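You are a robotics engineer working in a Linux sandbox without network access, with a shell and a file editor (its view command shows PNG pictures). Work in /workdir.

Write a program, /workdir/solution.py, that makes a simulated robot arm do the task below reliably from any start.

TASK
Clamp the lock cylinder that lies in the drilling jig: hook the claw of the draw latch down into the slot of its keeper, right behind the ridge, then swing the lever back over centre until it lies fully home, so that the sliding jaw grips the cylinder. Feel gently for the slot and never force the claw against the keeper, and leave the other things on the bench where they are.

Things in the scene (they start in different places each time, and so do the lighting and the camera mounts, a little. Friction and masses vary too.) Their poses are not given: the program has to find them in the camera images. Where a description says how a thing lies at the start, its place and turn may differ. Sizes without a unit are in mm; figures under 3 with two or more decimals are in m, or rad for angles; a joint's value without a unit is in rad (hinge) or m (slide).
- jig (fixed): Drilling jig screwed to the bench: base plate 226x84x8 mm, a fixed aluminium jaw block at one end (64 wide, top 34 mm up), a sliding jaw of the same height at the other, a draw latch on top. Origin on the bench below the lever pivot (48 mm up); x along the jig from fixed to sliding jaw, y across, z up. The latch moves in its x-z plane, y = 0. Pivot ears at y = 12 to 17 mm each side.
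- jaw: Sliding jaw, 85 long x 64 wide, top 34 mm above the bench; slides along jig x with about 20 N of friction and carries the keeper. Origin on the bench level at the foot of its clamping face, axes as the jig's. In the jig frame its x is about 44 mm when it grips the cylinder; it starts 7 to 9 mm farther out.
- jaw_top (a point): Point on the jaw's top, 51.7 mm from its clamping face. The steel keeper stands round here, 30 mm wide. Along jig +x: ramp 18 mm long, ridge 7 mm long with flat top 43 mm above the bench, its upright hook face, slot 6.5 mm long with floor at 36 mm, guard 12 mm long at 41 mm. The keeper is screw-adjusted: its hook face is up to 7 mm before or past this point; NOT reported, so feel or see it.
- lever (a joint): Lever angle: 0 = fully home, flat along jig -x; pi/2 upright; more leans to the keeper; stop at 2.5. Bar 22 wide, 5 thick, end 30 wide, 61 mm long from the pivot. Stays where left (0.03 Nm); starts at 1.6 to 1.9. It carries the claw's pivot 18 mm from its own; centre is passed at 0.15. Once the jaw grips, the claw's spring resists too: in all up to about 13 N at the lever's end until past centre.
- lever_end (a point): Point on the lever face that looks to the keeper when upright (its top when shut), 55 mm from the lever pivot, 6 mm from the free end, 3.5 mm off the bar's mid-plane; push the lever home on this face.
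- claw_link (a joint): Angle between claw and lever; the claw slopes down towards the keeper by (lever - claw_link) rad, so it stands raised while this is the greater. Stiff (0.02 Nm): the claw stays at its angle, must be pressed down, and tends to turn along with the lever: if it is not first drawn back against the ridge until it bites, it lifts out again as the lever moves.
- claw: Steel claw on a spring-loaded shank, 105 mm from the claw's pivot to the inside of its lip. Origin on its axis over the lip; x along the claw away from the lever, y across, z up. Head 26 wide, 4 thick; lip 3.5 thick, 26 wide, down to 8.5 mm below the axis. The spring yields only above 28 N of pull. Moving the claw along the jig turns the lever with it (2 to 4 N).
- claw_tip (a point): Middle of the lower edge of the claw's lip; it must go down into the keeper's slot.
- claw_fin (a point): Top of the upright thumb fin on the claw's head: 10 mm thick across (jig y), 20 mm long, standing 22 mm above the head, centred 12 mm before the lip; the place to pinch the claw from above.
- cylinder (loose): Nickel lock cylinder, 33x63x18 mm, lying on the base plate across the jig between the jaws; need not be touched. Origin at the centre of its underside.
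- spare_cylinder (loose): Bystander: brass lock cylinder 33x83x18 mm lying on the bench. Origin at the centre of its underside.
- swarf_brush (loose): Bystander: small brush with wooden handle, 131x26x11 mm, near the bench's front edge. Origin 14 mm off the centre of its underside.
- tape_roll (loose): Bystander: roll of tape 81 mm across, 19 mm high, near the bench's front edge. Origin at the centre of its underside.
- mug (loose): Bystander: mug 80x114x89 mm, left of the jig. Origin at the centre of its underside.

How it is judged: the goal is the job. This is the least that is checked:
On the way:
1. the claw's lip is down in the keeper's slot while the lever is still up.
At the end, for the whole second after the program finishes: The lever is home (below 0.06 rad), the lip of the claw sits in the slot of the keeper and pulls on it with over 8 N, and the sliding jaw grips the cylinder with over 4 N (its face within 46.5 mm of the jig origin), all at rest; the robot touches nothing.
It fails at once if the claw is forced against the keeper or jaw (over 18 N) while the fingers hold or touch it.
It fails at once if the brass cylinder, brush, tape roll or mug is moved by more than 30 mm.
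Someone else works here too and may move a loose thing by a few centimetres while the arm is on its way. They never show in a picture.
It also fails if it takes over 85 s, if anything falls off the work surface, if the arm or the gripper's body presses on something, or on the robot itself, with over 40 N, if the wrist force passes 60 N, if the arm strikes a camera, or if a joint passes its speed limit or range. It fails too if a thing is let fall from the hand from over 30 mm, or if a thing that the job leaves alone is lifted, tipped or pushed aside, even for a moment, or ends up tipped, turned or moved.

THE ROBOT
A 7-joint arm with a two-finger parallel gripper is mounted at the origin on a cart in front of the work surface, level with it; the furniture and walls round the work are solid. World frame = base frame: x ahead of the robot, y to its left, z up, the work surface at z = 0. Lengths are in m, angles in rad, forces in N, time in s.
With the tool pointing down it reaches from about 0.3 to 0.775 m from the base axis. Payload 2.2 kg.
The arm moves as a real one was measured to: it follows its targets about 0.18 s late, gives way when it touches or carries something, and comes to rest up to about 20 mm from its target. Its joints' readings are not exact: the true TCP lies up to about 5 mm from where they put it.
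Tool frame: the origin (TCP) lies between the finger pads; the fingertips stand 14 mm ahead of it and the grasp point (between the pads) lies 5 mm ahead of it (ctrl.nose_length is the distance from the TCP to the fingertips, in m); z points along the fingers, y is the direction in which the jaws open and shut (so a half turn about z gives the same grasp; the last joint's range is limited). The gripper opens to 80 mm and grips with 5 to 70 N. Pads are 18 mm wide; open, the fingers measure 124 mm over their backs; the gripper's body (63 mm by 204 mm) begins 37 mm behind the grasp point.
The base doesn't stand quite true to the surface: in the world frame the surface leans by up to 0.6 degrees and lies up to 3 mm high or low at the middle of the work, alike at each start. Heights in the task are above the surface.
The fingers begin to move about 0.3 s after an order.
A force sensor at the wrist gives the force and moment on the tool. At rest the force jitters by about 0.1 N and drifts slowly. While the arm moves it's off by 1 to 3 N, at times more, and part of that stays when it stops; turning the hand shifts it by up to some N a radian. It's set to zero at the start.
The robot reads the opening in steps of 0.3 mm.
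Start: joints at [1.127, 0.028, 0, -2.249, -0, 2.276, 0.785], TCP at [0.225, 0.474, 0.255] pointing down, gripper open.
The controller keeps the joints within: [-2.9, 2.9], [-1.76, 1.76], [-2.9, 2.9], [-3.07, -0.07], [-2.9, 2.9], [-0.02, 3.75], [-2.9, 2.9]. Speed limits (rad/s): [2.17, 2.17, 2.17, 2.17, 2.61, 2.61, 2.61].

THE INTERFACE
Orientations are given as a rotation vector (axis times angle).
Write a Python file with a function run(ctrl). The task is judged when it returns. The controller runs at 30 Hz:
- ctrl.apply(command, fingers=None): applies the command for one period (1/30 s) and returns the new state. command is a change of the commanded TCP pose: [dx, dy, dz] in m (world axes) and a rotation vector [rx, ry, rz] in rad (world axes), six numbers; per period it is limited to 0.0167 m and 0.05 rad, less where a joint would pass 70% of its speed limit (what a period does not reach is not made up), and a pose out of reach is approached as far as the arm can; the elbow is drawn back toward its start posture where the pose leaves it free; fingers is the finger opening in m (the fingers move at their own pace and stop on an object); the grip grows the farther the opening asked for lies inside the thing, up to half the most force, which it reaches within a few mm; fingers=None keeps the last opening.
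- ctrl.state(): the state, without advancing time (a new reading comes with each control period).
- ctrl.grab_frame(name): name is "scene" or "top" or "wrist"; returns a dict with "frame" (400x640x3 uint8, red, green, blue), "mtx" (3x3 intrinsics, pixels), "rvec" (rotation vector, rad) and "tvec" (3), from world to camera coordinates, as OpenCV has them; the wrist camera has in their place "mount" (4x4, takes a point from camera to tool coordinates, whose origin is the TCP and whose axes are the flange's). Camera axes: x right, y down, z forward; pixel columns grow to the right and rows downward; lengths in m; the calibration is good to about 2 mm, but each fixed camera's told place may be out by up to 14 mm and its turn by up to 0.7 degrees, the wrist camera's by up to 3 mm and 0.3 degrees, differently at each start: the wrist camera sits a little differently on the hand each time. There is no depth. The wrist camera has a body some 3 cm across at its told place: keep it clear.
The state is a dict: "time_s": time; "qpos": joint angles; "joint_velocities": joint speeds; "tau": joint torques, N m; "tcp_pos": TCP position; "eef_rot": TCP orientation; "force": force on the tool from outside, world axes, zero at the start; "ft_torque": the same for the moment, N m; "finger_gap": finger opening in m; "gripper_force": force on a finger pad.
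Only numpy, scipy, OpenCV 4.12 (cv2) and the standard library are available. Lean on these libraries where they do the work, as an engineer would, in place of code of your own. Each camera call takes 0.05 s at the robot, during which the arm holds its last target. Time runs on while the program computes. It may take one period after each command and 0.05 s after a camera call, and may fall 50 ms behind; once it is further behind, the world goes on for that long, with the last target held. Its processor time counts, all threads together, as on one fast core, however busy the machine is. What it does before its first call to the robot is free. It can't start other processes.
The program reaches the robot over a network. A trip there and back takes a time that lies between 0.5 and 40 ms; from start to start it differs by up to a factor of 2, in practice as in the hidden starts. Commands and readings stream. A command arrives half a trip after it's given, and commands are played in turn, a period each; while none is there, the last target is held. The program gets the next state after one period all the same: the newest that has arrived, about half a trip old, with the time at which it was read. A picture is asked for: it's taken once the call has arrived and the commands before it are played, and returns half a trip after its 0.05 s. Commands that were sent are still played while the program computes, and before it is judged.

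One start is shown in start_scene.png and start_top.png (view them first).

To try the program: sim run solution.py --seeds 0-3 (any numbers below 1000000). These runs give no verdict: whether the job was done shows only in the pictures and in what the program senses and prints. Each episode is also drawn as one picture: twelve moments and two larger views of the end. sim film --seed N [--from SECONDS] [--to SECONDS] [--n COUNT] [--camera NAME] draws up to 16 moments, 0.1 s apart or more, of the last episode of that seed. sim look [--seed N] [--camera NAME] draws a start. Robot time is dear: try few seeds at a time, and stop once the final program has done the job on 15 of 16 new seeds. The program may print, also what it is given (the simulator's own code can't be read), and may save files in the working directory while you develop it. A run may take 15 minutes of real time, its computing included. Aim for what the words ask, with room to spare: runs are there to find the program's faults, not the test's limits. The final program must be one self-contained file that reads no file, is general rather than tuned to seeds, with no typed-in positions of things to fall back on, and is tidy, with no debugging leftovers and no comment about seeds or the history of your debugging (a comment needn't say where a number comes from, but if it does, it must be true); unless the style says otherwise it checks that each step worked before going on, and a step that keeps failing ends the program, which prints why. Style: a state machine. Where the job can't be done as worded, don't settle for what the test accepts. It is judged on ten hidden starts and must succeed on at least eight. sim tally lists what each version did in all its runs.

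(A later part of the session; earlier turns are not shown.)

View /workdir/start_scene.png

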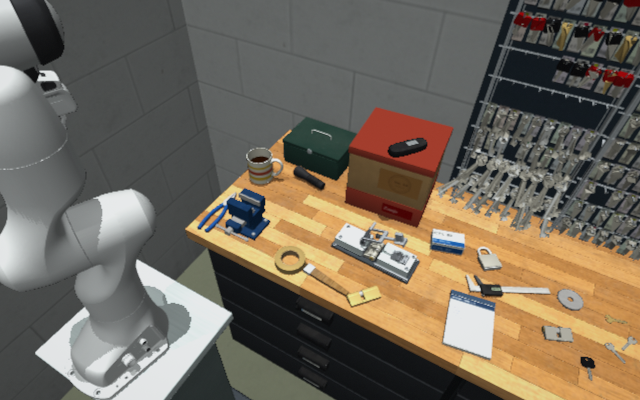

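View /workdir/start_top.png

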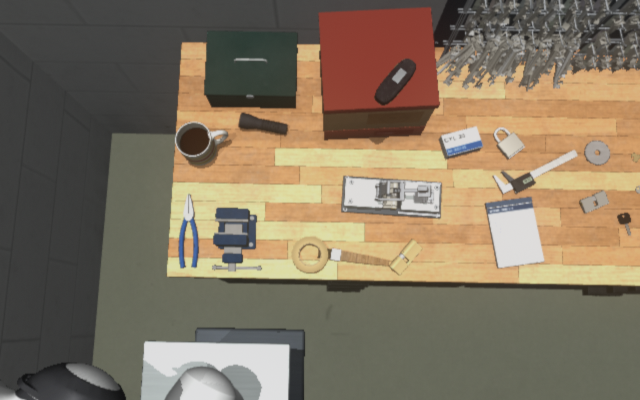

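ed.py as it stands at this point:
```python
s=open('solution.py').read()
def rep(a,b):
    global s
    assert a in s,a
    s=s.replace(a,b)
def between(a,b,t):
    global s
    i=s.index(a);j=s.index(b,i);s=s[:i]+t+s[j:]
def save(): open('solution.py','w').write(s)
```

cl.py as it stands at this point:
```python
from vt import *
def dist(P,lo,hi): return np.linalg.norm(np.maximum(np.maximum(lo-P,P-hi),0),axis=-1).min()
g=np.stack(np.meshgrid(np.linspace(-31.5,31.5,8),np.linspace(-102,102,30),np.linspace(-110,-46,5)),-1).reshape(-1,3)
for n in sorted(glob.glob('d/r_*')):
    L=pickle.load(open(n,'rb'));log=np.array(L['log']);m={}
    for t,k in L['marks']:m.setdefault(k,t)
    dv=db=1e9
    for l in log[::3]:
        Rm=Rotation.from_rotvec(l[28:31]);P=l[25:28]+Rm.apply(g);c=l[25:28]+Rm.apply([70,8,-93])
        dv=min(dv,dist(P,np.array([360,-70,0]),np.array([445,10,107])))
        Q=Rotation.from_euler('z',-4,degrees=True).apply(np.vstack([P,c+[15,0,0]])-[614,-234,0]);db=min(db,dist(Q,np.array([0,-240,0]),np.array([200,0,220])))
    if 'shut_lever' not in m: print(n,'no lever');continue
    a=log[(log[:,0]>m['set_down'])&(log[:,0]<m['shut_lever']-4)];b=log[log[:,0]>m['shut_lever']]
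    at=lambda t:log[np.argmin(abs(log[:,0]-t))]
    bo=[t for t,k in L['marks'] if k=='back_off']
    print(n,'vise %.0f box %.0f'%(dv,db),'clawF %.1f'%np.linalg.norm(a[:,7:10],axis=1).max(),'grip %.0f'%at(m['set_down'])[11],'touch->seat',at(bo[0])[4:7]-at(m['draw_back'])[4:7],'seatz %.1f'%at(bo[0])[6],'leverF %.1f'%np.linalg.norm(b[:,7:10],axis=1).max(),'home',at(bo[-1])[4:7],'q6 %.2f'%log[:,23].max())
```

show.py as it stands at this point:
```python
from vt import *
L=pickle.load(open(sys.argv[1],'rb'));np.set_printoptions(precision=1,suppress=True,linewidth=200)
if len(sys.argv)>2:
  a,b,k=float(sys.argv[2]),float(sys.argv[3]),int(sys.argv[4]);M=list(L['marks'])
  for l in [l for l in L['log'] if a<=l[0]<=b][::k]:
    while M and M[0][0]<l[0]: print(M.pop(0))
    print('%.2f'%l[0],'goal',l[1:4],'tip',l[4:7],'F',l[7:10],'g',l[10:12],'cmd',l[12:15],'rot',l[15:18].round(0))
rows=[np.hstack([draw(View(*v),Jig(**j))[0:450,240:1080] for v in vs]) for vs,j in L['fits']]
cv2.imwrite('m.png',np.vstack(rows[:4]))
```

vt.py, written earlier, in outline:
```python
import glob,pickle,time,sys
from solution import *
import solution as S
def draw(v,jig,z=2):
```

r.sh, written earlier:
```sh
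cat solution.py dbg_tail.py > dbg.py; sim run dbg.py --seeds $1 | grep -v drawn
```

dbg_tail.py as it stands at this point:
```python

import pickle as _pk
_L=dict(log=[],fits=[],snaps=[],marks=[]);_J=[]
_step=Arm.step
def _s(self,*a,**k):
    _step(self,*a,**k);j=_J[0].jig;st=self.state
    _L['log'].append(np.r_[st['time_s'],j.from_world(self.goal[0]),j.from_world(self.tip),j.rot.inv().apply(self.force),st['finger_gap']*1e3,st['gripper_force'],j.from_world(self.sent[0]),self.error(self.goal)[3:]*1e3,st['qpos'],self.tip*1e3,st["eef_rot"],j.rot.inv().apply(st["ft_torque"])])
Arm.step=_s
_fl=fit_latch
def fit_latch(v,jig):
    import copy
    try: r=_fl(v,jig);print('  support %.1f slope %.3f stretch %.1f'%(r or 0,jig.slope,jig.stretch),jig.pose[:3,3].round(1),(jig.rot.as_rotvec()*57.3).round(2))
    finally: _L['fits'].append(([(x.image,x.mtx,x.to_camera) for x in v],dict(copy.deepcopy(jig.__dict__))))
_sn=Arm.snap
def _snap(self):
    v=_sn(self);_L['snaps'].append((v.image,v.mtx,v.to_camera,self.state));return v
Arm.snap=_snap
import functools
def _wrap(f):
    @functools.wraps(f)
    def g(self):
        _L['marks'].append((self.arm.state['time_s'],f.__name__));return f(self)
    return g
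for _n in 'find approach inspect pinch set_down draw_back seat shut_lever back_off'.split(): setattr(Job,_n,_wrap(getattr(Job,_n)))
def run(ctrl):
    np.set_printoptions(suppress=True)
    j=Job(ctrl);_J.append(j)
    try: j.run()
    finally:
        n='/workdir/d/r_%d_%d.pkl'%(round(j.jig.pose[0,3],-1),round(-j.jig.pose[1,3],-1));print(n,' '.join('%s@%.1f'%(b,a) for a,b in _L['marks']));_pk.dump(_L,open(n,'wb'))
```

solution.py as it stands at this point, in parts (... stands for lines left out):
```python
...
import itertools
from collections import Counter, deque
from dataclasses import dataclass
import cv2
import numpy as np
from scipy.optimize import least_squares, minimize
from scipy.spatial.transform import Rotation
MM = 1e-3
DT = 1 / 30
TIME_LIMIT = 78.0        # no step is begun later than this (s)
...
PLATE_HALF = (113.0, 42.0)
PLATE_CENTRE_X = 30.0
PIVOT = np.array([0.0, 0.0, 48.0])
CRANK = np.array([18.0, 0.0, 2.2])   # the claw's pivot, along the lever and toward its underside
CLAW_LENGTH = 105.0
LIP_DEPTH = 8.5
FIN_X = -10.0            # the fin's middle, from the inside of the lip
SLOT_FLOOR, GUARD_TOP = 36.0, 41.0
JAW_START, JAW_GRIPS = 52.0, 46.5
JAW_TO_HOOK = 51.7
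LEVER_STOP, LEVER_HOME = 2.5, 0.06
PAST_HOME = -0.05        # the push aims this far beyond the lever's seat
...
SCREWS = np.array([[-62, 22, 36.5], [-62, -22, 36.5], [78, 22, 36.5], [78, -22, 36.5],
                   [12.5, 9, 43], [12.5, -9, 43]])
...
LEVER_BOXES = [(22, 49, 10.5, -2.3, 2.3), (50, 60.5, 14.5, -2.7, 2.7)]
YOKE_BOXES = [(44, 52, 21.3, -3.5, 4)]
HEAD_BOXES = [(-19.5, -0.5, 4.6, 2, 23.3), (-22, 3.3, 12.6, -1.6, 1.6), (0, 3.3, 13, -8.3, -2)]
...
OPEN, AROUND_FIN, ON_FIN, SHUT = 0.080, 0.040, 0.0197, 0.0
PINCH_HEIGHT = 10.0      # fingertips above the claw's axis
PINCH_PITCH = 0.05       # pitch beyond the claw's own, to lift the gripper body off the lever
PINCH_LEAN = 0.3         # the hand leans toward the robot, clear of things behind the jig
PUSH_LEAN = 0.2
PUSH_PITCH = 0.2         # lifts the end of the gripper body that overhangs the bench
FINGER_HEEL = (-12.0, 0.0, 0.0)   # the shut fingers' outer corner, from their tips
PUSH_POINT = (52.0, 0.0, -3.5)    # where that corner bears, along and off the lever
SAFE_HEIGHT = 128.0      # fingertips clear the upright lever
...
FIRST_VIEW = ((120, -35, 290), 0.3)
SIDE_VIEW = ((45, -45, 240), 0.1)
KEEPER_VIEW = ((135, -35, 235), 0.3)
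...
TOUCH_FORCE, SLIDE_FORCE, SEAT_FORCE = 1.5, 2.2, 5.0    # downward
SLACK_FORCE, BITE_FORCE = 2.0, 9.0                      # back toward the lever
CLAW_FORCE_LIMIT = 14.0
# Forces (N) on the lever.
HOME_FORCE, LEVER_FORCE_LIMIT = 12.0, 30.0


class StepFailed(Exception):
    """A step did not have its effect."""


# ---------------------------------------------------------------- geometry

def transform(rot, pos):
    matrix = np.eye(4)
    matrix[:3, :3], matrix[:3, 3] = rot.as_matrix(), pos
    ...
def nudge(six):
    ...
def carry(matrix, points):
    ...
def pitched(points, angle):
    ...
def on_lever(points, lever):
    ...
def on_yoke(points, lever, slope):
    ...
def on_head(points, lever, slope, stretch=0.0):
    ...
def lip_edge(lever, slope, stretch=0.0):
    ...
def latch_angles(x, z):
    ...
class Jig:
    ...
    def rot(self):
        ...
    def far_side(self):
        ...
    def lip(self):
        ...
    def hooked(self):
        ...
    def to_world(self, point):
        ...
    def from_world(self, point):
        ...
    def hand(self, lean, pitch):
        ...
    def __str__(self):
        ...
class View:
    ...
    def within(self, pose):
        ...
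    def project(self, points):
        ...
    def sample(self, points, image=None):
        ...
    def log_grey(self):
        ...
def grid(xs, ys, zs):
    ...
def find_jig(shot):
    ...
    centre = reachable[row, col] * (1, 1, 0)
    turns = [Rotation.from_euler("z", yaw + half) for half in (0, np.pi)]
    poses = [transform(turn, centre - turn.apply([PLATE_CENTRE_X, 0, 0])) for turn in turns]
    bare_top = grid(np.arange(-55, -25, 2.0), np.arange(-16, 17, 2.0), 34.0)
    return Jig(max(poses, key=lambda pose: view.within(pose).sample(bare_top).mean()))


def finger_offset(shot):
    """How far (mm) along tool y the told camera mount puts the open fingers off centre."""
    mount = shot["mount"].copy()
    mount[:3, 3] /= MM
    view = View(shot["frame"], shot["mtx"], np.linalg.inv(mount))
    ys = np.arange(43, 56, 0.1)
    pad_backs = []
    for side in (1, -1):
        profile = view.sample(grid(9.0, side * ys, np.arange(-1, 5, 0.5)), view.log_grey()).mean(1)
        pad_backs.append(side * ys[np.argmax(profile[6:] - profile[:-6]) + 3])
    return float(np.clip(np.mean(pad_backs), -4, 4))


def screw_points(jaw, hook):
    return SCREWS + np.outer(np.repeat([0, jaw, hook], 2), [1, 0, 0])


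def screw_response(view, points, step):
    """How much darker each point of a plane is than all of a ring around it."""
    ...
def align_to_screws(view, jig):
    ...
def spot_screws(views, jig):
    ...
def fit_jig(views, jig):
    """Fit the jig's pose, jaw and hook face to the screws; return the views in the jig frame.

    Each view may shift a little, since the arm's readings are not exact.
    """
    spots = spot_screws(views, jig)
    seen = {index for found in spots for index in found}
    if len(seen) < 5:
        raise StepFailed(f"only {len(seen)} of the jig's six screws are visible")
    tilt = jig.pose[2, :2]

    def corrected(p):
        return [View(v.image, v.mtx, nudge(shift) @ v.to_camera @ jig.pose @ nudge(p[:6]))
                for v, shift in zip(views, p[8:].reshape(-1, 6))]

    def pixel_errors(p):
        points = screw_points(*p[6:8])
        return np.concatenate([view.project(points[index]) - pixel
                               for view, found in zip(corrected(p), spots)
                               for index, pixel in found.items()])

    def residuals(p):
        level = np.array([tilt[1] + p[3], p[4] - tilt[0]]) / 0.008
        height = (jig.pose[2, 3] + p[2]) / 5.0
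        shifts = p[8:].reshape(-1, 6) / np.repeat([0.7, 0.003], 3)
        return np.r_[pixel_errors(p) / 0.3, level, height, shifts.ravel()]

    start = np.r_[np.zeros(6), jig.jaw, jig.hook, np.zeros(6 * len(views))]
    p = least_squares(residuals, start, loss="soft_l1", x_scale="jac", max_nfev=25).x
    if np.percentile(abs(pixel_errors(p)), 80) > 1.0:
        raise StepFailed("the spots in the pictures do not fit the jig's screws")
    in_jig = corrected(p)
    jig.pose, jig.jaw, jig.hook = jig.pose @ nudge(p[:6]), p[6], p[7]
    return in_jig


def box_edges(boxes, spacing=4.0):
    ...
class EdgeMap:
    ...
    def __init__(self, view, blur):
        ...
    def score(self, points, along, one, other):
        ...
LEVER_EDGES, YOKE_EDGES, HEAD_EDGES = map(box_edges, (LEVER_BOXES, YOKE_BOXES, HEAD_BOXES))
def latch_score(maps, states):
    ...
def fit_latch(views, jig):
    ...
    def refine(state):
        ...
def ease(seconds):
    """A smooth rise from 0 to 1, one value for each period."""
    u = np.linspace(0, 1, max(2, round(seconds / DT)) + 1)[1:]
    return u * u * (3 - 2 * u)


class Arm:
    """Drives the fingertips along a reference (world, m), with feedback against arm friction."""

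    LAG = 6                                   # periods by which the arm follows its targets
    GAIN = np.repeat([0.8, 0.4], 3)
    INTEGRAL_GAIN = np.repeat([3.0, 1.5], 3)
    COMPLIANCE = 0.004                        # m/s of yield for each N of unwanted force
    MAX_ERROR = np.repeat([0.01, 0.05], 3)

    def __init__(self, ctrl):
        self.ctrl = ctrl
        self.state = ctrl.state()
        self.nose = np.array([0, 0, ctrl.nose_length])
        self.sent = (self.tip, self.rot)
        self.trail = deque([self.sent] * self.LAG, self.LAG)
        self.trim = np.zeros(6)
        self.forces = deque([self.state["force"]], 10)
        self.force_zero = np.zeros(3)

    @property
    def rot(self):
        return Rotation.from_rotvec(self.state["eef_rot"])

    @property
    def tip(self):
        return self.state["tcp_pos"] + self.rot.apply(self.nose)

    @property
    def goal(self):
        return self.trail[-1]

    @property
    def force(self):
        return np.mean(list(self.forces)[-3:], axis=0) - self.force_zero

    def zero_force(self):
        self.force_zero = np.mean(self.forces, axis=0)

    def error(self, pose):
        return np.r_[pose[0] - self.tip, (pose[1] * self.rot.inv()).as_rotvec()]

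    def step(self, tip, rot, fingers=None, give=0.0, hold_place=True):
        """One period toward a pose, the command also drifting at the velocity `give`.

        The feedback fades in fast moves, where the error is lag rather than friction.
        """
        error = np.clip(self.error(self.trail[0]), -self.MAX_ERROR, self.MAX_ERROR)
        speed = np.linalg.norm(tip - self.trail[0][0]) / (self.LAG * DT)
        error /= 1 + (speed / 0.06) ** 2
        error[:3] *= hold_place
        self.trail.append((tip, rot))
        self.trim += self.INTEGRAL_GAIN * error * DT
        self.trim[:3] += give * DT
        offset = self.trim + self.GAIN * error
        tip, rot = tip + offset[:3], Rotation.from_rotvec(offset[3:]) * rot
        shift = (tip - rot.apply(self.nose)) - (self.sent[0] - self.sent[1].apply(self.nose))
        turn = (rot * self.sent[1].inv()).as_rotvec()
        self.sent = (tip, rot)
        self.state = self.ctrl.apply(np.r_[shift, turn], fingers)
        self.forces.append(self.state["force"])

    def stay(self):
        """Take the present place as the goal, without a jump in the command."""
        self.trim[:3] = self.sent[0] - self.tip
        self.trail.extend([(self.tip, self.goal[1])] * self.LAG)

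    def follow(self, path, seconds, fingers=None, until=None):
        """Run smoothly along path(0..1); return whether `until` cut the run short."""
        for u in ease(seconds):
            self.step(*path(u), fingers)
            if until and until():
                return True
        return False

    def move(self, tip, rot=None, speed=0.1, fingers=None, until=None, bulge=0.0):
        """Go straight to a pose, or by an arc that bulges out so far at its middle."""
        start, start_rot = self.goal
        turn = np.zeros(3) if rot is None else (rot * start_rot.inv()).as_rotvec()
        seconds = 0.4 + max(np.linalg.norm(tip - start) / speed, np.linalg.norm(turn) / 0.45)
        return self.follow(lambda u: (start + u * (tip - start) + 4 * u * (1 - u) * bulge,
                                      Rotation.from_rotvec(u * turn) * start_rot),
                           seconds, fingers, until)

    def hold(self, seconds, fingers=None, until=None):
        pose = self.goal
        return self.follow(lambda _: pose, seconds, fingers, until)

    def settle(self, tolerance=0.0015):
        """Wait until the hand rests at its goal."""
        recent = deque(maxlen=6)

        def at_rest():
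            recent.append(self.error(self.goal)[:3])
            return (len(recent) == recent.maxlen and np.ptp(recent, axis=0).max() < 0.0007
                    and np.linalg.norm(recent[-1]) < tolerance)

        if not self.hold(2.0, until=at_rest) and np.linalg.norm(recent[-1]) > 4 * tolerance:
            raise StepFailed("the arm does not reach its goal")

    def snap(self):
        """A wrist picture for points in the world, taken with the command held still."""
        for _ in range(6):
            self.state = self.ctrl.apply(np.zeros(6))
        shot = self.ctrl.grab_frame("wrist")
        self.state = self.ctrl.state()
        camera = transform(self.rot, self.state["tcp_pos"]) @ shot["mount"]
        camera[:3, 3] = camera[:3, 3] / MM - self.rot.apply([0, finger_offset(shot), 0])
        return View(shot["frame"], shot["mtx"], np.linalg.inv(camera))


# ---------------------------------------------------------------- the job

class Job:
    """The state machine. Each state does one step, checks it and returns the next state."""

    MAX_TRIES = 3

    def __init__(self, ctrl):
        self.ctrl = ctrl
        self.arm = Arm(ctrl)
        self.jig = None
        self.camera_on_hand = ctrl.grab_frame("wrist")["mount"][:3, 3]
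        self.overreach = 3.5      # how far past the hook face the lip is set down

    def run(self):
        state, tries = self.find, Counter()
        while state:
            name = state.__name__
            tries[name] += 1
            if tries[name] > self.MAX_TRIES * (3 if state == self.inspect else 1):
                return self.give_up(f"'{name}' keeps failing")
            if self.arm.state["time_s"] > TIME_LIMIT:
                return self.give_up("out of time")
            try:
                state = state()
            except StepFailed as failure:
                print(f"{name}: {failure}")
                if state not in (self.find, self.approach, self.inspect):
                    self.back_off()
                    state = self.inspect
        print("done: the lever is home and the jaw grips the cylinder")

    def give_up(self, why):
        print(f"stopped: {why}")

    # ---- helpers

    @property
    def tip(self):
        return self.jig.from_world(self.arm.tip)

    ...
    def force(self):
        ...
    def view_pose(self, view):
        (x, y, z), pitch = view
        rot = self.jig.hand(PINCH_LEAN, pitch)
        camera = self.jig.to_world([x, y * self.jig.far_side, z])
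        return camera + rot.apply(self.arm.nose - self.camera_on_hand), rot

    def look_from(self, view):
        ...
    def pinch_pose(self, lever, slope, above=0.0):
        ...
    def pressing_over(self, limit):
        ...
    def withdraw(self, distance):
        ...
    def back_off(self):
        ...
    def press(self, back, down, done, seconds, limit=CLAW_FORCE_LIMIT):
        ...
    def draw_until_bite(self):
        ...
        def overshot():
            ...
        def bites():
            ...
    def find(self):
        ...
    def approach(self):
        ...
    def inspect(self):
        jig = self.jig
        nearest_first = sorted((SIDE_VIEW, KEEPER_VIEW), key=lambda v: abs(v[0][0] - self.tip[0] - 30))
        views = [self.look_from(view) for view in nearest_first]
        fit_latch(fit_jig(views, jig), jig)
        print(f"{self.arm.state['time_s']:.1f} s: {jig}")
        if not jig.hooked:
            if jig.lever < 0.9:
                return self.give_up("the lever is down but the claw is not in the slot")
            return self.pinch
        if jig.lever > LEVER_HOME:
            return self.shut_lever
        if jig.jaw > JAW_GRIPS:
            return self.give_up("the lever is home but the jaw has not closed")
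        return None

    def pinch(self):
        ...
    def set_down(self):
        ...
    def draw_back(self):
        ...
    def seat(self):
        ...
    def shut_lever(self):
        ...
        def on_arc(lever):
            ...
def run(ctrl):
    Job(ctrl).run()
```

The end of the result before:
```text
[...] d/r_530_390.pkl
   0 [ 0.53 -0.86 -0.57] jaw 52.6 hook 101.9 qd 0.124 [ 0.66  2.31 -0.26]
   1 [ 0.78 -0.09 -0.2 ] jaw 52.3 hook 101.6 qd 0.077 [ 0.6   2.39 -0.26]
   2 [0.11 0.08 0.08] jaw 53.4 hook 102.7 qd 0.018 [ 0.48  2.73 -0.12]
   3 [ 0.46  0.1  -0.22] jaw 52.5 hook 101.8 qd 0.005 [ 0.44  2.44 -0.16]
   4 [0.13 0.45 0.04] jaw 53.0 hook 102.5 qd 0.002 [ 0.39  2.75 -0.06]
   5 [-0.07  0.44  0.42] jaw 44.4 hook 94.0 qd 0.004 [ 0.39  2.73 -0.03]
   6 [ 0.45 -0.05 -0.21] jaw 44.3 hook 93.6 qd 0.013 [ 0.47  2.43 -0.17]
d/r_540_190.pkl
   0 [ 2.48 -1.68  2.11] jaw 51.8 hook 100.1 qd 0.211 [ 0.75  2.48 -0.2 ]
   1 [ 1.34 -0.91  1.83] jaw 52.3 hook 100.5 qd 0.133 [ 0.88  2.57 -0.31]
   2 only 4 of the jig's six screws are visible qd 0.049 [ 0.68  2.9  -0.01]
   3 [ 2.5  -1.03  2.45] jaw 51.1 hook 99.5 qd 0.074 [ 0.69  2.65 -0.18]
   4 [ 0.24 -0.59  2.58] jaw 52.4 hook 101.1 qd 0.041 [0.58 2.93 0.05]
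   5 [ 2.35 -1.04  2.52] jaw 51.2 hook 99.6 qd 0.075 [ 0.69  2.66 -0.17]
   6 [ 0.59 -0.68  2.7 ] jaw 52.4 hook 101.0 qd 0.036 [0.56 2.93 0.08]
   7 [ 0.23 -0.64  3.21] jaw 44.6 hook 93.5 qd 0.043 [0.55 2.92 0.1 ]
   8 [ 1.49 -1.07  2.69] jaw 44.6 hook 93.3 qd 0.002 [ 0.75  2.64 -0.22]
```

```bash
cd /workdir; python3 - <<'E'
from ed import *
between("    def snap(self","\n\n# ---------------------------------------------------------------- the job",'''    def snap(self):
        """A wrist picture for points in the world, taken with the command held still."""
        for _ in range(6):
            before = self.ctrl.apply(np.zeros(6))
        shot = self.ctrl.grab_frame("wrist")
        self.state = self.ctrl.state()
        rot = Rotation.from_rotvec([before["eef_rot"], self.state["eef_rot"]]).mean()
        tool = transform(rot, (before["tcp_pos"] + self.state["tcp_pos"]) / 2 / MM)
        return View(shot["frame"], shot["mtx"], np.linalg.inv(tool @ self.mount))
''')
between("def finger_offset","def screw_points",'''def camera_mount(shot):
    """The wrist camera's mount (mm), corrected so that the open fingers appear centred."""
    mount = shot["mount"].copy()
    mount[:3, 3] /= MM
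    view = View(shot["frame"], shot["mtx"], np.linalg.inv(mount))
    ys = np.arange(43, 56, 0.1)
    pad_backs = []
    for side in (1, -1):
        profile = view.sample(grid(9.0, side * ys, np.arange(-1, 5, 0.5)), view.log_grey()).mean(1)
        pad_backs.append(side * ys[np.argmax(profile[6:] - profile[:-6]) + 3])
    mount[1, 3] -= np.clip(np.mean(pad_backs), -3, 3)
    return mount


''')
rep("        self.state = ctrl.state()\n        self.nose","        self.mount = camera_mount(ctrl.grab_frame(\"wrist\"))\n        self.state = ctrl.state()\n        self.nose")
rep("        self.camera_on_hand = ctrl.grab_frame(\"wrist\")[\"mount\"][:3, 3]\n","        self.poor_looks = 0       # each one shifts the viewpoints\n")
rep("self.arm.nose - self.camera_on_hand","self.arm.nose - self.arm.mount[:3, 3] * MM")
rep("camera = self.jig.to_world([x, y * self.jig.far_side, z])","shift = 12.0 * self.poor_looks\n        camera = self.jig.to_world([x + shift, (y + shift / 2) * self.jig.far_side, z])")
rep("if len(seen) < 5:","if len(seen) < 4 or len({index // 2 for index in seen}) < 3:")
between("    def run(self):","    # ---- helpers",'''    def run(self):
        state, failures, visits = self.find, Counter(), Counter()
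        while state:
            name = state.__name__
            visits[name] += 1
            looking = state in (self.find, self.approach, self.inspect)
            if (failures[name] if looking else visits[name] - 1) >= self.MAX_TRIES:
                raise GiveUp(f"the step '{name}' keeps failing")
            if self.arm.state["time_s"] > TIME_LIMIT:
                raise GiveUp(f"no time is left for the step '{name}'")
            try:
                state = state()
            except StepFailed as failure:
                print(f"{name}: {failure}")
                failures[name] += 1
                if looking:
                    self.poor_looks += 1
                else:
                    self.back_off()
                    state = self.inspect

''')
rep('return self.give_up("the lever is down but the claw is not in the slot")','raise GiveUp("the lever is down but the claw is not in the slot")')
rep('return self.give_up("the lever is home but the jaw has not closed")','raise GiveUp("the lever is home but the jaw has not closed")')
rep('''    """A step did not have its effect."""
''','''    """A step did not have its effect, and may be tried again."""


class GiveUp(Exception):
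    """The job cannot be finished."""
''')
rep("    Job(ctrl).run()\n",'''    try:
        Job(ctrl).run()
    except GiveUp as reason:
        print(f"stopped: {reason}")
    else:
        print("done: the lever is home and the jaw grips the cylinder")
''')
save()
E
sed -i 's/    try: j.run()/    try: j.run();print("DONE")\n    except GiveUp as e: print("STOP",e)/' dbg_tail.py
rm d/r_*; sh r.sh 7,16,22,24,27,28; python3 cl.py
```

```text
seed 7: ran (52.03 s, 1.58 s of it while the program computed)
  peaks (forces smoothed over 0.04 s; joint_speed as a share of its limit): {'wrist_N': 13.71, 'joint_speed': 0.36}
  printed:
      support 56.7 slope -0.255 stretch 0.0 [ 538.6 -193.1    0.6] [  -0.6     0.27 -101.92]
    8.6 s: lever 1.85 rad, lip at x 106.5 z 84.2, hook face 100.5, jaw 52.1
      support 48.3 slope 0.187 stretch 0.2 [ 539.  -192.8    0.5] [  -0.34    0.18 -101.94]
    33.2 s: lever 1.65 rad, lip at x 101.1 z 38.2, hook face 100.9, jaw 52.3
      support 49.8 slope -0.012 stretch 5.9 [ 538.7 -193.1    0.9] [  -0.63    0.22 -101.97]
    50.3 s: lever -0.00 rad, lip at x 93.0 z 38.5, hook face 93.4, jaw 44.6
    DONE
    /workdir/d/r_540_190.pkl find@0.1 approach@0.1 inspect@5.0 pinch@8.6 set_down@15.5 draw_back@20.9 seat@23.2 back_off@26.1 inspect@29.4 shut_lever@33.2 back_off@44.8 inspect@46.9
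seed 16: ran (51.17 s, 1.6 s of it while the program computed)
  peaks (forces smoothed over 0.04 s; joint_speed as a share of its limit): {'wrist_N': 13.07, 'joint_speed': 0.64}
  printed:
      support 47.8 slope -0.377 stretch 0.0 [ 478.1 -210.9    1.7] [ -0.35   0.32 -92.7 ]
    8.6 s: lever 1.62 rad, lip at x 99.4 z 96.9, hook face 102.3, jaw 52.7
      support 43.8 slope 0.177 stretch 0.1 [ 478.4 -210.4    1.4] [ -0.27   0.24 -92.74]
    32.8 s: lever 1.74 rad, lip at x 102.9 z 39.3, hook face 102.8, jaw 53.2
      support 44.1 slope -0.016 stretch 6.6 [ 478.1 -210.7    1.7] [ -0.73   0.45 -92.76]
    49.5 s: lever -0.01 rad, lip at x 93.7 z 38.9, hook face 94.1, jaw 44.5
    DONE
    /workdir/d/r_480_210.pkl find@0.1 approach@0.1 inspect@5.2 pinch@8.6 set_down@15.5 draw_back@20.8 seat@22.9 back_off@26.1 inspect@29.4 shut_lever@32.8 back_off@43.9 inspect@45.9
seed 22: ran (52.13 s, 1.62 s of it while the program computed)
  peaks (forces smoothed over 0.04 s; joint_speed as a share of its limit): {'wrist_N': 14.04, 'joint_speed': 0.71}
  printed:
      support 50.4 slope -0.537 stretch 0.0 [ 463.1 -238.2    0.3] [  -0.34    0.14 -106.55]
    8.9 s: lever 1.64 rad, lip at x 93.6 z 112.5, hook face 101.6, jaw 52.2
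      support 47.8 slope 0.183 stretch 0.0 [ 463.8 -237.5   -0. ] [  -0.     -0.14 -106.53]
    33.2 s: lever 1.73 rad, lip at x 102.3 z 38.7, hook face 102.2, jaw 52.9
      support 45.1 slope -0.014 stretch 6.6 [ 463.2 -237.9    0.2] [  -0.52    0.14 -106.57]
    50.4 s: lever -0.00 rad, lip at x 93.8 z 38.8, hook face 93.8, jaw 44.4
    DONE
    /workdir/d/r_460_240.pkl find@0.1 approach@0.1 inspect@5.5 pinch@8.9 set_down@15.9 draw_back@20.9 seat@22.6 back_off@25.6 inspect@28.8 shut_lever@33.2 back_off@44.8 inspect@46.8
seed 24: ran (52.79 s, 1.59 s of it while the program computed)
  peaks (forces smoothed over 0.04 s; joint_speed as a share of its limit): {'wrist_N': 13.2, 'joint_speed': 0.47}
  printed:
      support 55.3 slope -0.373 stretch 0.0 [ 506.9 -201.2    0.4] [ -0.38   0.4  -90.73]
    9.2 s: lever 1.82 rad, lip at x 103.2 z 96.3, hook face 103.0, jaw 52.5
      support 46.9 slope 0.179 stretch 0.0 [ 507.2 -201.     0.3] [ -0.38   0.37 -90.77]
    33.6 s: lever 1.79 rad, lip at x 103.6 z 39.0, hook face 103.1, jaw 52.6
      support 46.9 slope -0.024 stretch 7.3 [ 507.2 -201.     0.3] [ -0.38   0.36 -90.77]
    51.1 s: lever -0.01 rad, lip at x 94.5 z 39.8, hook face 94.9, jaw 44.5
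    DONE
    /workdir/d/r_510_200.pkl find@0.1 approach@0.1 inspect@5.0 pinch@9.2 set_down@15.4 draw_back@20.9 seat@23.4 back_off@26.5 inspect@29.9 shut_lever@33.6 back_off@45.5 inspect@47.5
seed 27: ran (49.74 s, 1.52 s of it while the program computed)
  peaks (forces smoothed over 0.04 s; joint_speed as a share of its limit): {'wrist_N': 14.33, 'joint_speed': 0.28}
  printed:
      support 42.2 slope -0.315 stretch 0.0 [ 467.6 -263.4   -0.8] [ -0.18  -0.22 -75.06]
    9.5 s: lever 1.74 rad, lip at x 103.4 z 90.6, hook face 97.3, jaw 52.7
      support 51.2 slope 0.172 stretch -0.7 [ 467.6 -263.7   -0.7] [ -0.41   0.24 -75.06]
    33.0 s: lever 1.45 rad, lip at x 96.9 z 39.4, hook face 97.0, jaw 52.3
      support 46.3 slope -0.018 stretch 1.9 [ 467.5 -263.7   -0.6] [ -0.82   0.26 -75.07]
    48.0 s: lever -0.00 rad, lip at x 89.0 z 39.1, hook face 89.3, jaw 44.5
    DONE
    /workdir/d/r_470_260.pkl find@0.1 approach@0.1 inspect@6.1 pinch@9.5 set_down@16.2 draw_back@21.4 seat@23.6 back_off@26.5 inspect@29.7 shut_lever@33.0 back_off@42.8 inspect@44.6
seed 28: ran (53.84 s, 1.55 s of it while the program computed)
  peaks (forces smoothed over 0.04 s; joint_speed as a share of its limit): {'wrist_N': 13.49, 'joint_speed': 0.71}
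  printed:
      support 49.6 slope -0.432 stretch 0.0 [ 501.3 -210.7    0.4] [  -0.24   -0.26 -109.94]
    9.0 s: lever 1.76 rad, lip at x 100.2 z 102.4, hook face 108.3, jaw 52.2
      support 43.7 slope 0.179 stretch -0.1 [ 501.5 -210.7    0.8] [  -0.28    0.09 -109.94]
    33.5 s: lever 2.07 rad, lip at x 108.4 z 37.8, hook face 108.0, jaw 51.8
      support 46.7 slope -0.005 stretch 13.0 [ 501.4 -210.5    0.6] [  -0.33    0.06 -109.94]
    52.1 s: lever -0.01 rad, lip at x 100.1 z 37.8, hook face 100.7, jaw 44.5
    DONE
    /workdir/d/r_500_210.pkl find@0.1 approach@0.1 inspect@4.8 pinch@9.0 set_down@15.6 draw_back@20.8 seat@22.8 back_off@25.9 inspect@29.0 shut_lever@33.5 back_off@46.1 inspect@48.2
6 run
d/r_460_240.pkl vise 31 box 84 clawF 8.3 grip 14 touch->seat [-5.21  0.58 -4.95] seatz 55.0 leverF 14.1 home [-40.57  -0.74  53.69] q6 3.06
d/r_470_260.pkl vise 64 box 70 clawF 8.3 grip 10 touch->seat [-4.43 -0.49 -4.22] seatz 56.9 leverF 14.3 home [-40.21   0.21  54.15] q6 3.11
d/r_480_210.pkl vise 7 box 70 clawF 8.5 grip 11 touch->seat [-5.9   0.28 -3.22] seatz 56.8 leverF 13.0 home [-40.75  -0.49  52.03] q6 3.18
d/r_500_210.pkl vise 59 box 47 clawF 8.7 grip 13 touch->seat [-5.8   0.61 -4.67] seatz 55.5 leverF 13.4 home [-41.19   0.34  52.58] q6 3.06
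d/r_510_200.pkl vise 23 box 39 clawF 8.6 grip 17 touch->seat [-5.88  0.44 -3.76] seatz 55.5 leverF 13.1 home [-40.92  -0.5   52.93] q6 3.14
d/r_540_190.pkl vise 73 box 14 clawF 9.2 grip 12 touch->seat [-3.58 -0.43 -4.83] seatz 55.7 leverF 13.6 home [-40.73  -1.12  52.6 ] q6 3.04
```

```bash
cd /workdir; python3 show.py d/r_480_210.pkl 22 28.4 5 | tail -n +6;python3 show.py d/r_470_260.pkl 22.6 28.4 5| tail -n +6; python3 - <<'E'
from vt import *
np.set_printoptions(precision=1,linewidth=200)
log=np.array(pickle.load(open('d/r_460_240.pkl','rb'))['log'])
for l in log[(log[:,0]>9)&(log[:,0]<19)][::6]:print('%.1f'%l[0],l[1:4],l[4:7]-l[1:4],l[7:10],l[15:18].round(),(l[22:25]*57.3).round())
E
```

```text
(20.75, 'draw_back')
22.02 goal [97.9  0.2 60.2] tip [97.9  0.2 60.2] F [ 4.5 -1.6  3.2] g [20.3 21.4] cmd [81.  -1.8 59. ] rot [-6.  7.  5.]
22.18 goal [97.3  0.3 60.2] tip [97.1  0.3 60.2] F [ 4.8 -0.6  2.6] g [20.3 21.4] cmd [78.2 -2.6 59.5] rot [-7.  8.  5.]
22.35 goal [95.2  0.3 60.2] tip [93.9 -0.  59.6] F [4.5 0.1 0.4] g [20.  18.8] cmd [75.5 -2.9 59.7] rot [-8.  6.  3.]
22.52 goal [92.3 -0.  59. ] tip [92.3  0.  59. ] F [ 7.  -0.4  1. ] g [20.  18.4] cmd [75.5 -3.  58.4] rot [-5.  7.  5.]
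22.68 goal [92.3  0.  59. ] tip [92.3  0.  58.9] F [ 6.8 -0.4  1.4] g [20.  18.4] cmd [74.3 -3.3 57.8] rot [-5.  7.  5.]
22.85 goal [92.2  0.  58.9] tip [92.2  0.1 58.9] F [ 7.5 -0.4  1.6] g [20.  18.3] cmd [73.  -3.6 57.3] rot [-4.  7.  5.]
(22.9167, 'seat')
23.02 goal [92.2  0.1 58.9] tip [92.2  0.  58.9] F [ 8.  -0.5  1.9] g [20.  18.1] cmd [75.  -3.9 55.9] rot [-2.  7.  5.]
23.18 goal [92.3 -0.  58.8] tip [92.3 -0.  58.8] F [6.9 0.  3.1] g [20.  17.7] cmd [78.7 -4.1 54.1] rot [-0.  6.  5.]
23.35 goal [92.4 -0.1 58.8] tip [92.4 -0.1 58.8] F [5.7 0.8 4.5] g [20.  17.5] cmd [81.6 -3.9 53.2] rot [1. 5. 4.]
23.52 goal [92.4 -0.2 58.8] tip [92.6 -0.3 58.6] F [4.9 1.6 3.9] g [20.  16.4] cmd [83.9 -3.2 53. ] rot [3. 4. 3.]
23.68 goal [92.6 -0.4 58.3] tip [92.6 -0.4 58.3] F [4.5 2.  4.3] g [20. 16.] cmd [85.8 -2.  52.1] rot [5. 3. 0.]
23.85 goal [92.7 -0.3 58.1] tip [92.7 -0.4 58. ] F [3.4 1.5 3.9] g [20.  15.5] cmd [87.1 -0.8 51.4] rot [ 6.  2. -0.]
24.02 goal [92.8 -0.3 57.8] tip [92.8 -0.3 57.8] F [3.1 1.2 3.9] g [20.  15.1] cmd [88.   0.2 50.6] rot [ 7.  1. -1.]
24.18 goal [92.9 -0.3 57.7] tip [92.9 -0.3 57.7] F [2.8 0.9 3.9] g [20.  14.9] cmd [88.6  0.8 49.8] rot [ 8.  1. -2.]
24.35 goal [92.9 -0.3 57.6] tip [92.9 -0.3 57.6] F [2.6 1.  3.8] g [20.  14.9] cmd [89.   1.5 49. ] rot [ 7. -0. -2.]
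24.52 goal [93.  -0.3 57.6] tip [92.9 -0.3 57.6] F [2.4 0.8 3.3] g [20. 15.] cmd [89.3  2.1 48.2] rot [ 6. -1. -3.]
24.68 goal [93.  -0.3 57.5] tip [93.  -0.3 57.4] F [2.3 0.7 3.7] g [20.  14.7] cmd [89.5  2.7 47.1] rot [ 5. -2. -3.]
24.85 goal [93.1 -0.2 56.9] tip [93.1 -0.2 56.8] F [2.4 0.4 3.8] g [20.  14.2] cmd [86.9  3.1 47.8] rot [ 4. -2. -3.]
25.02 goal [93.  -0.1 56.7] tip [93.  -0.1 56.7] F [ 3.4 -0.3  4.2] g [20.  14.4] cmd [83.5  3.2 49.1] rot [ 3. -2. -1.]
25.18 goal [92.9 -0.1 56.7] tip [92.9 -0.1 56.7] F [ 4.5 -0.9  4.1] g [20.  14.6] cmd [80.3  2.9 50.4] rot [ 2. -2.  1.]
25.35 goal [92.8 -0.  56.7] tip [92.8 -0.  56.7] F [ 5.7 -1.3  3.9] g [20.  14.8] cmd [77.6  2.2 51.6] rot [ 1. -1.  3.]
25.52 goal [92.8  0.  56.7] tip [92.8  0.  56.7] F [ 6.3 -1.6  3.8] g [20.  14.9] cmd [75.6  1.2 52.6] rot [ 0. -1.  4.]
25.68 goal [92.7  0.  56.7] tip [92.7  0.  56.7] F [ 6.8 -1.8  3.6] g [20. 15.] cmd [73.9  0.1 53.6] rot [-0.  1.  4.]
25.85 goal [92.7  0.1 56.7] tip [92.7  0.1 56.7] F [ 7.1 -2.   3.4] g [20.  15.1] cmd [72.6 -1.1 54.6] rot [-1.  1.  4.]
26.02 goal [92.7  0.1 56.7] tip [92.7  0.1 56.7] F [ 7.4 -2.   3.5] g [20.  15.2] cmd [71.3 -2.4 55.4] rot [-1.  2.  4.]
(26.1167, 'back_off')
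26.18 goal [92.7  0.  56.8] tip [92.6  0.  56.8] F [ 8.  -1.1  2.3] g [20.  15.4] cmd [72.3 -3.6 56.1] rot [-2.  3.  4.]
26.35 goal [92.7 -0.  56.8] tip [92.8 -0.  56.8] F [ 7.4 -0.3  1.8] g [20.  15.2] cmd [76.3 -4.1 56.5] rot [-1.  3.  3.]
26.52 goal [92.8 -0.1 56.8] tip [92.9 -0.1 56.8] F [5.8 0.3 2. ] g [20. 15.] cmd [79.5 -4.1 56.7] rot [-1.  3.  2.]
26.68 goal [92.9 -0.1 56.8] tip [92.9 -0.2 56.8] F [5.  0.6 1.9] g [20.  14.8] cmd [81.8 -3.9 57. ] rot [0. 3. 2.]
26.85 goal [92.9 -0.2 56.8] tip [92.9 -0.3 56.8] F [4.6 1.8 1.7] g [20.  14.7] cmd [83.6 -3.2 57.2] rot [1. 2. 1.]
27.02 goal [93.  -0.3 56.8] tip [93.  -0.3 56.8] F [4.5 2.2 1.7] g [20.  14.7] cmd [85.4 -1.7 57.3] rot [1. 1. 0.]
27.18 goal [93.  -0.2 56.8] tip [93.1 -0.2 56.8] F [3.8 1.5 1.5] g [20.  14.9] cmd [86.8 -0.4 57.4] rot [-1. -1. -1.]
27.35 goal [93.1 -0.2 56.8] tip [93.1 -0.2 56.8] F [3.1 0.6 2. ] g [20. 15.] cmd [87.5  0.1 57.4] rot [-3. -2. -2.]
27.52 goal [93.1 -0.2 56.8] tip [93.1 -0.2 56.8] F [2.9 0.2 2.6] g [20. 15.] cmd [87.4  0.1 57.4] rot [-3. -3. -3.]
27.68 goal [93.1 -0.2 56.8] tip [91.2 -0.4 56.4] F [0.5 0.3 0.3] g [25.6  0. ] cmd [88.1  0.2 57.6] rot [-8. -5. -6.]
27.85 goal [93.1 -0.2 56.8] tip [87.9  0.5 56. ] F [-0.4  0.5 -0.4] g [38.8  0. ] cmd [93.3 -0.4 58.4] rot [-12.  -7. -13.]
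28.02 goal [93.1 -0.2 56.8] tip [89.8 -0.9 55.5] F [-0.6  0.2 -0.2] g [40.  0.] cmd [94.9  0.  59.2] rot [-11.  -9.  -9.]
28.18 goal [91.2 -2.  56.4] tip [91.6 -2.1 55.1] F [ 0.   0.1 -0.5] g [40.  0.] cmd [94.2  0.9 60.9] rot [-10. -10.  -6.]
28.35 goal [92.8 -4.  62.6] tip [91.6 -2.1 55.3] F [-0.4  0.1 -0.2] g [40.  0.] cmd [95.7 -1.  67.5] rot [-11. -10.  -5.]
(21.35, 'draw_back')
22.62 goal [92.1 -0.2 60.8] tip [92.  -0.2 60.8] F [ 4.5 -0.2  1.3] g [20.  19.8] cmd [76.3 -3.5 59.9] rot [-0. 10.  3.]
22.78 goal [91.5 -0.4 60.8] tip [91.2 -0.5 60.8] F [ 5.  -0.3  1.4] g [20.  19.7] cmd [73.6 -3.6 59.4] rot [ 1. 10.  4.]
22.95 goal [87.7 -1.1 58.5] tip [87.7 -1.  58.5] F [ 6.6  0.4 -0.2] g [20.  17.8] cmd [73.  -3.5 57.5] rot [-0.  6.  4.]
23.12 goal [87.8 -1.  58.4] tip [87.8 -1.  58.4] F [ 5.6 -0.1  1.5] g [20.  17.6] cmd [72.6 -3.4 56.5] rot [1. 6. 4.]
23.28 goal [87.7 -1.  58.4] tip [87.7 -1.  58.4] F [ 5.8 -0.   2. ] g [20.  17.6] cmd [70.3 -3.5 56.3] rot [1. 6. 4.]
23.45 goal [87.7 -1.  58.4] tip [87.7 -1.  58.4] F [6.8 0.  2. ] g [20.  17.6] cmd [68.4 -3.6 56. ] rot [2. 6. 5.]
23.62 goal [87.6 -1.  58.4] tip [87.6 -1.  58.4] F [7.5 0.  1.9] g [20.  17.4] cmd [67.1 -3.5 55.8] rot [4. 6. 5.]
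(23.65, 'seat')
23.78 goal [87.6 -1.  58.4] tip [87.6 -1.  58.4] F [7.9 0.1 1.8] g [20.  17.3] cmd [70.  -3.5 54. ] rot [5. 5. 5.]
23.95 goal [87.6 -1.1 58.3] tip [87.6 -1.1 58.3] F [7.4 0.8 3.1] g [20.  17.1] cmd [73.8 -3.2 52.2] rot [5. 5. 5.]
24.12 goal [87.7 -1.1 58.3] tip [87.7 -1.2 58.2] F [6.8 1.5 3.7] g [20.  16.9] cmd [77.3 -2.5 51.2] rot [6. 4. 5.]
24.28 goal [87.8 -1.2 58.2] tip [87.8 -1.1 58.1] F [5.  0.9 4.5] g [20.  16.5] cmd [80.  -1.7 50.5] rot [7. 4. 4.]
24.45 goal [87.9 -1.1 58.1] tip [87.9 -1.1 58.1] F [3.9 0.5 4.5] g [20.  16.3] cmd [81.7 -1.2 50.2] rot [8. 3. 3.]
24.62 goal [87.9 -1.2 58.1] tip [87.9 -1.2 58.2] F [4.2 1.2 2.7] g [20.  16.5] cmd [83.1 -0.7 49.5] rot [7. 1. 2.]
24.78 goal [87.9 -1.2 58.1] tip [87.9 -1.2 58.1] F [3.8 1.  3.1] g [20.  16.6] cmd [84.5  0.1 47.9] rot [6. 0. 1.]
24.95 goal [88.  -1.1 58.1] tip [88.  -1.1 58. ] F [2.9 0.4 3.3] g [20.  16.7] cmd [85.4  0.6 46.9] rot [ 3. -1.  1.]
25.12 goal [88.1 -1.  57.3] tip [88.2 -1.  57.2] F [2.3 0.2 4.5] g [20.  15.9] cmd [85.8  0.9 46.2] rot [ 1. -2.  1.]
25.28 goal [88.3 -1.  56.9] tip [88.3 -0.9 56.8] F [ 2.2 -0.1  5.3] g [20.  15.6] cmd [86.   1.  45.9] rot [-0. -2.  0.]
25.45 goal [88.3 -1.  56.8] tip [88.3 -0.9 56.8] F [ 2.  -0.1  4.9] g [20.  15.6] cmd [86.1  0.9 45.9] rot [-1. -3.  0.]
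25.62 goal [88.3 -0.9 56.8] tip [88.3 -0.9 56.8] F [ 2.2 -0.2  5. ] g [20.  15.6] cmd [82.8  0.9 47.8] rot [-0. -2. -0.]
25.78 goal [88.2 -0.9 56.8] tip [88.2 -0.9 56.8] F [ 2.8 -0.7  4.8] g [20.  15.6] cmd [79.5  0.7 49.6] rot [-0. -2. -0.]
25.95 goal [88.2 -0.8 56.8] tip [88.2 -0.8 56.8] F [ 3.4 -1.1  4.8] g [20.  15.7] cmd [76.1  0.1 51.3] rot [-0. -2. -0.]
26.12 goal [88.1 -0.8 56.9] tip [88.1 -0.7 56.9] F [ 3.8 -1.7  4.5] g [20.  15.8] cmd [72.8 -0.8 53. ] rot [-1. -2. -0.]
26.28 goal [88.  -0.7 56.8] tip [88.  -0.7 56.9] F [ 5.3 -2.4  4.1] g [20. 16.] cmd [69.7 -2.2 54.4] rot [-2. -1.  0.]
26.45 goal [87.9 -0.8 56.9] tip [87.9 -0.8 56.9] F [ 7.4 -1.1  2.3] g [20.  16.3] cmd [67.8 -3.5 55.2] rot [-3.  1.  0.]
(26.4833, 'back_off')
26.62 goal [87.9 -0.8 56.9] tip [87.9 -0.8 56.9] F [ 8.1 -0.2  1.5] g [20.  16.2] cmd [70.7 -3.9 55.3] rot [-3.  2.  1.]
26.78 goal [88.  -0.9 56.9] tip [88.  -0.9 56.9] F [7.1 0.7 1.6] g [20.  16.2] cmd [74.5 -3.9 55.3] rot [-3.  2.  1.]
26.95 goal [88.  -1.  56.9] tip [88.  -1.  56.9] F [6.5 1.1 1.6] g [20.  16.1] cmd [77.8 -3.3 55.4] rot [-3.  2.  1.]
27.12 goal [88.1 -1.  56.9] tip [88.1 -1.  56.9] F [5.9 1.6 1.8] g [20. 16.] cmd [80.7 -2.4 55.5] rot [-3.  2.  1.]
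27.28 goal [88.2 -1.  57. ] tip [88.2 -1.  57. ] F [4.5 1.1 1.8] g [20.  15.8] cmd [82.9 -1.4 55.6] rot [-2.  1.  1.]
27.45 goal [88.2 -0.9 56.9] tip [88.3 -0.9 56.9] F [ 2.9 -0.1  3.1] g [20.  15.6] cmd [84.1 -1.  56.1] rot [-2.  1.  0.]
27.62 goal [88.3 -0.9 56.9] tip [88.3 -0.9 56.9] F [ 2.4 -0.3  3. ] g [20.  15.7] cmd [84.5 -1.1 57.1] rot [-2.  1.  0.]
27.78 goal [88.3 -0.9 56.9] tip [88.3 -0.9 57. ] F [2.4 0.  2.7] g [20.  15.7] cmd [84.5 -1.1 57. ] rot [-2.  0. -0.]
27.95 goal [88.3 -0.9 56.9] tip [87.7 -1.  56.8] F [1. 0. 1.] g [22.8  0. ] cmd [84.5 -1.1 57. ] rot [-4. -1. -1.]
28.12 goal [88.3 -0.9 56.9] tip [84.7 -0.1 56.2] F [-0.2 -0.  -0.5] g [37.6  0. ] cmd [88.2 -1.7 57.8] rot [-10.  -5.  -7.]
28.28 goal [88.3 -0.9 56.9] tip [85.1 -0.7 56. ] F [ 0.   0.1 -0.4] g [40.  0.] cmd [90.1 -2.1 58.4] rot [-9. -6. -7.]
9.4 [ 28.8 -84.7 132.1] [ 0.1 -1.7  0.7] [-0.8 -0.1 -0. ] [ 1.  2. -6.] [ 45. 167. -10.]
9.6 [ 30.3 -81.  133.3] [-1.9 -4.8 -0.2] [-0.7 -0.2 -0.1] [-25.  10.  -7.] [ 44. 167. -10.]
9.8 [ 33.6 -72.9 135.8] [-3.1 -7.5  1. ] [-0.4 -0.4 -0.1] [-55.  20.  -7.] [ 40. 169.  -6.]
10.0 [ 38.1 -61.8 139.4] [-4.4 -9.5  2.9] [-0.3 -0.   0.1] [-73.  26.  -9.] [ 26. 172.   6.]
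10.2 [ 43.2 -49.1 143.4] [ -8.3 -14.4  -0.1] [-1.5  0.9  0.3] [-103.   30.   -8.] [  6. 174.  23.]
10.4 [ 48.4 -36.3 147.4] [ -9.2 -26.   -4.2] [ 0.2 -0.3 -0.2] [-146.   39.   -5.] [-15. 175.  40.]
10.6 [ 53.1 -24.8 151.1] [-12.4 -27.8  -3.4] [-0.3 -0.7 -0. ] [-167.   59.   -9.] [-36. 175.  57.]
10.8 [ 56.6 -16.1 153.8] [ -9.8 -23.2  -3.4] [ 0.  -0.5  0.2] [-154.   47.   -4.] [-51. 171.  71.]
11.0 [ 58.4 -11.6 155.3] [ -4.5 -12.4  -1.9] [-0.1 -0.6 -0.6] [-116.   28.   -0.] [-58. 167.  78.]
11.2 [ 58.6 -11.2 155.4] [ 0.2 -1.7 -0.9] [-0.7  0.7 -0.1] [-70.  13.   0.] [-62. 165.  81.]
11.4 [ 58.6 -11.2 155.4] [ 0.6 -1.  -2.2] [-0.3 -0.4  0.1] [-48.   6.  -0.] [-65. 164.  84.]
11.6 [ 58.6 -11.2 155.4] [-0.8 -1.  -2.5] [-0.4 -0.1 -0.7] [-35.   2.  -0.] [-67. 163.  86.]
11.8 [ 58.6 -11.2 155.4] [-1.5  1.  -1.1] [-0.4  0.3 -0.1] [-26.   1.  -1.] [-67. 163.  86.]
12.0 [ 58.6 -11.2 155.4] [ 0.3  0.3 -1.5] [ 0.  -0.3  0.3] [-20.   1.  -1.] [-68. 163.  87.]
12.2 [ 58.6 -11.2 155.4] [ 0.2  0.  -1.9] [-0.2 -0.2 -0. ] [-17.  -1.   0.] [-69. 162.  88.]
12.4 [ 58.6 -11.2 155.4] [-0.9  1.  -1.6] [-0.2 -0.2 -0.2] [-13.  -1.  -1.] [-69. 162.  88.]
12.6 [ 58.6 -11.2 155.4] [ 0.4  0.7 -1.6] [-0.1 -0.5  0.1] [-11.  -2.  -0.] [-70. 162.  88.]
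12.8 [ 58.6 -11.2 155.4] [ 0.5  0.6 -1.1] [-0.1 -0.2 -0. ] [-9. -1. -0.] [-70. 162.  89.]
13.0 [ 59.1 -10.9 154.4] [-1.   0.6  0.7] [-0.3  0.1  0.1] [-6. -1. -1.] [-70. 161.  89.]
13.2 [ 60.5 -10.  151.8] [-1.  -0.9  3.1] [-0.1 -0.1 -0.4] [-3.  0. -0.] [-71. 161.  89.]
13.4 [ 62.5  -8.7 148. ] [-1.6 -2.9  6.6] [-0.4 -0.   0. ] [-1.  1.  1.] [-72. 161.  90.]
13.6 [ 64.9  -7.1 143.4] [-2.8 -4.9  9.4] [-0.2  0.   0.1] [3. 2. 2.] [-73. 161.  91.]
13.8 [ 67.5  -5.3 138.5] [-1.7 -4.6  7.6] [-0.8 -0.2  0.1] [ 8. -4.  6.] [-74. 161.  92.]
14.0 [ 70.1  -3.6 133.6] [-1.3 -2.8  5.3] [-0.2  0.3  0.1] [11. -9.  8.] [-75. 161.  93.]
14.2 [ 72.4  -2.1 129.3] [-1.7 -1.9  4.8] [-0.3  0.1  0.2] [ 9. -7.  6.] [-76. 162.  94.]
14.4 [ 74.2  -0.9 125.8] [-0.7 -1.8  4. ] [ 0.1  0.  -0.4] [ 8. -5.  5.] [-77. 163.  95.]
14.6 [ 75.3  -0.2 123.7] [-0.5 -0.9  2. ] [-0.3  0.2 -0.1] [ 6. -5.  4.] [-77. 163.  95.]
14.8 [ 75.6   0.  123.3] [-0.1  0.3 -0.1] [-0.1 -0.  -0.2] [ 5. -4.  3.] [-78. 163.  96.]
15.0 [ 75.6   0.  123.3] [ 0.5  0.4 -0.4] [ 0.1 -0.1 -0.1] [ 4. -3.  2.] [-78. 163.  96.]
15.2 [ 75.6   0.  123.3] [ 0.3  0.5 -0.5] [-0.2  0.1 -0.1] [ 3. -3.  2.] [-78. 163.  96.]
15.4 [ 75.6   0.  123.3] [-0.1  0.5 -0.6] [-0.1  0.3 -0. ] [ 2. -2.  1.] [-78. 163.  96.]
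15.6 [ 75.6   0.  123.3] [-1.4  0.6 -1.8] [-0.4  0.1 -1.1] [-1. -2. -1.] [-78. 164.  96.]
15.8 [ 75.6   0.  123.3] [-1.3  0.5 -1.9] [-1.3  0.5 -2.1] [-2. -1. -0.] [-78. 164.  96.]
16.0 [ 75.6   0.  123.2] [-1.2  0.4 -1.9] [-1.4  0.7 -2.1] [-2. -1.  0.] [-78. 164.  96.]
16.2 [ 76.7   0.  121.8] [-2.2  0.5 -0.6] [-1.7  0.6 -2.6] [13. -4.  0.] [-78. 164.  96.]
16.4 [ 78.7   0.  119. ] [-3.7  0.4  1.7] [-2.2  0.7 -4. ] [36. -5.  1.] [-78. 165.  96.]
16.6 [ 81.5   0.  114.9] [-3.7  0.3  2.8] [-2.8  0.6 -4.1] [47. -5.  6.] [-75. 167.  93.]
16.8 [ 84.5   0.  109.8] [-2.8  1.1  3.2] [-3.5 -1.6 -3. ] [ 53. -14.   5.] [-70. 170.  87.]
17.0 [ 87.4   0.  104. ] [-2.3  1.   4.3] [-2.3 -1.  -4.3] [ 57. -19.   5.] [-61. 173.  79.]
17.2 [90.1  0.  97.6] [-1.3  1.   5.1] [-2.  -0.2 -3.5] [ 59. -23.   4.] [-50. 174.  68.]
17.4 [92.4  0.  91.1] [-0.2  0.9  5.4] [-1.8  0.5 -4.4] [ 57. -24.   2.] [-39. 175.  56.]
17.6 [94.   0.  84.8] [0.1 0.9 5.7] [-1.4  1.  -5.1] [ 53. -18.  -0.] [-30. 175.  47.]
17.8 [95.2  0.  79.2] [0.3 0.5 6.2] [-1.2  2.7 -3.1] [50. -5.  0.] [-23. 175.  39.]
18.0 [95.8  0.  74.7] [ 0.5 -0.3  6.9] [ 0.   4.  -3.7] [48.  6.  2.] [-19. 175.  34.]
18.2 [96.1  0.  71.5] [1.  0.  4.9] [ 0.4  2.6 -3. ] [37.  7.  4.] [-15. 174.  30.]
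18.4 [96.3  0.  70.1] [1.3 0.2 2.7] [ 0.1  2.8 -2.1] [19.  7.  4.] [-13. 173.  27.]
18.6 [96.3  0.  70.1] [1.4 0.3 1. ] [ 0.8  2.7 -1.3] [ 6. 10.  4.] [-11. 173.  25.]
18.8 [96.3  0.  70.1] [1.5 0.1 0.8] [ 0.5  2.8 -1.3] [ 2. 11.  4.] [ -9. 172.  24.]
19.0 [96.4  0.  69.8] [1.3 0.3 0.9] [ 1.9  2.1 -1.8] [ 1. 11.  4.] [ -8. 172.  23.]
```

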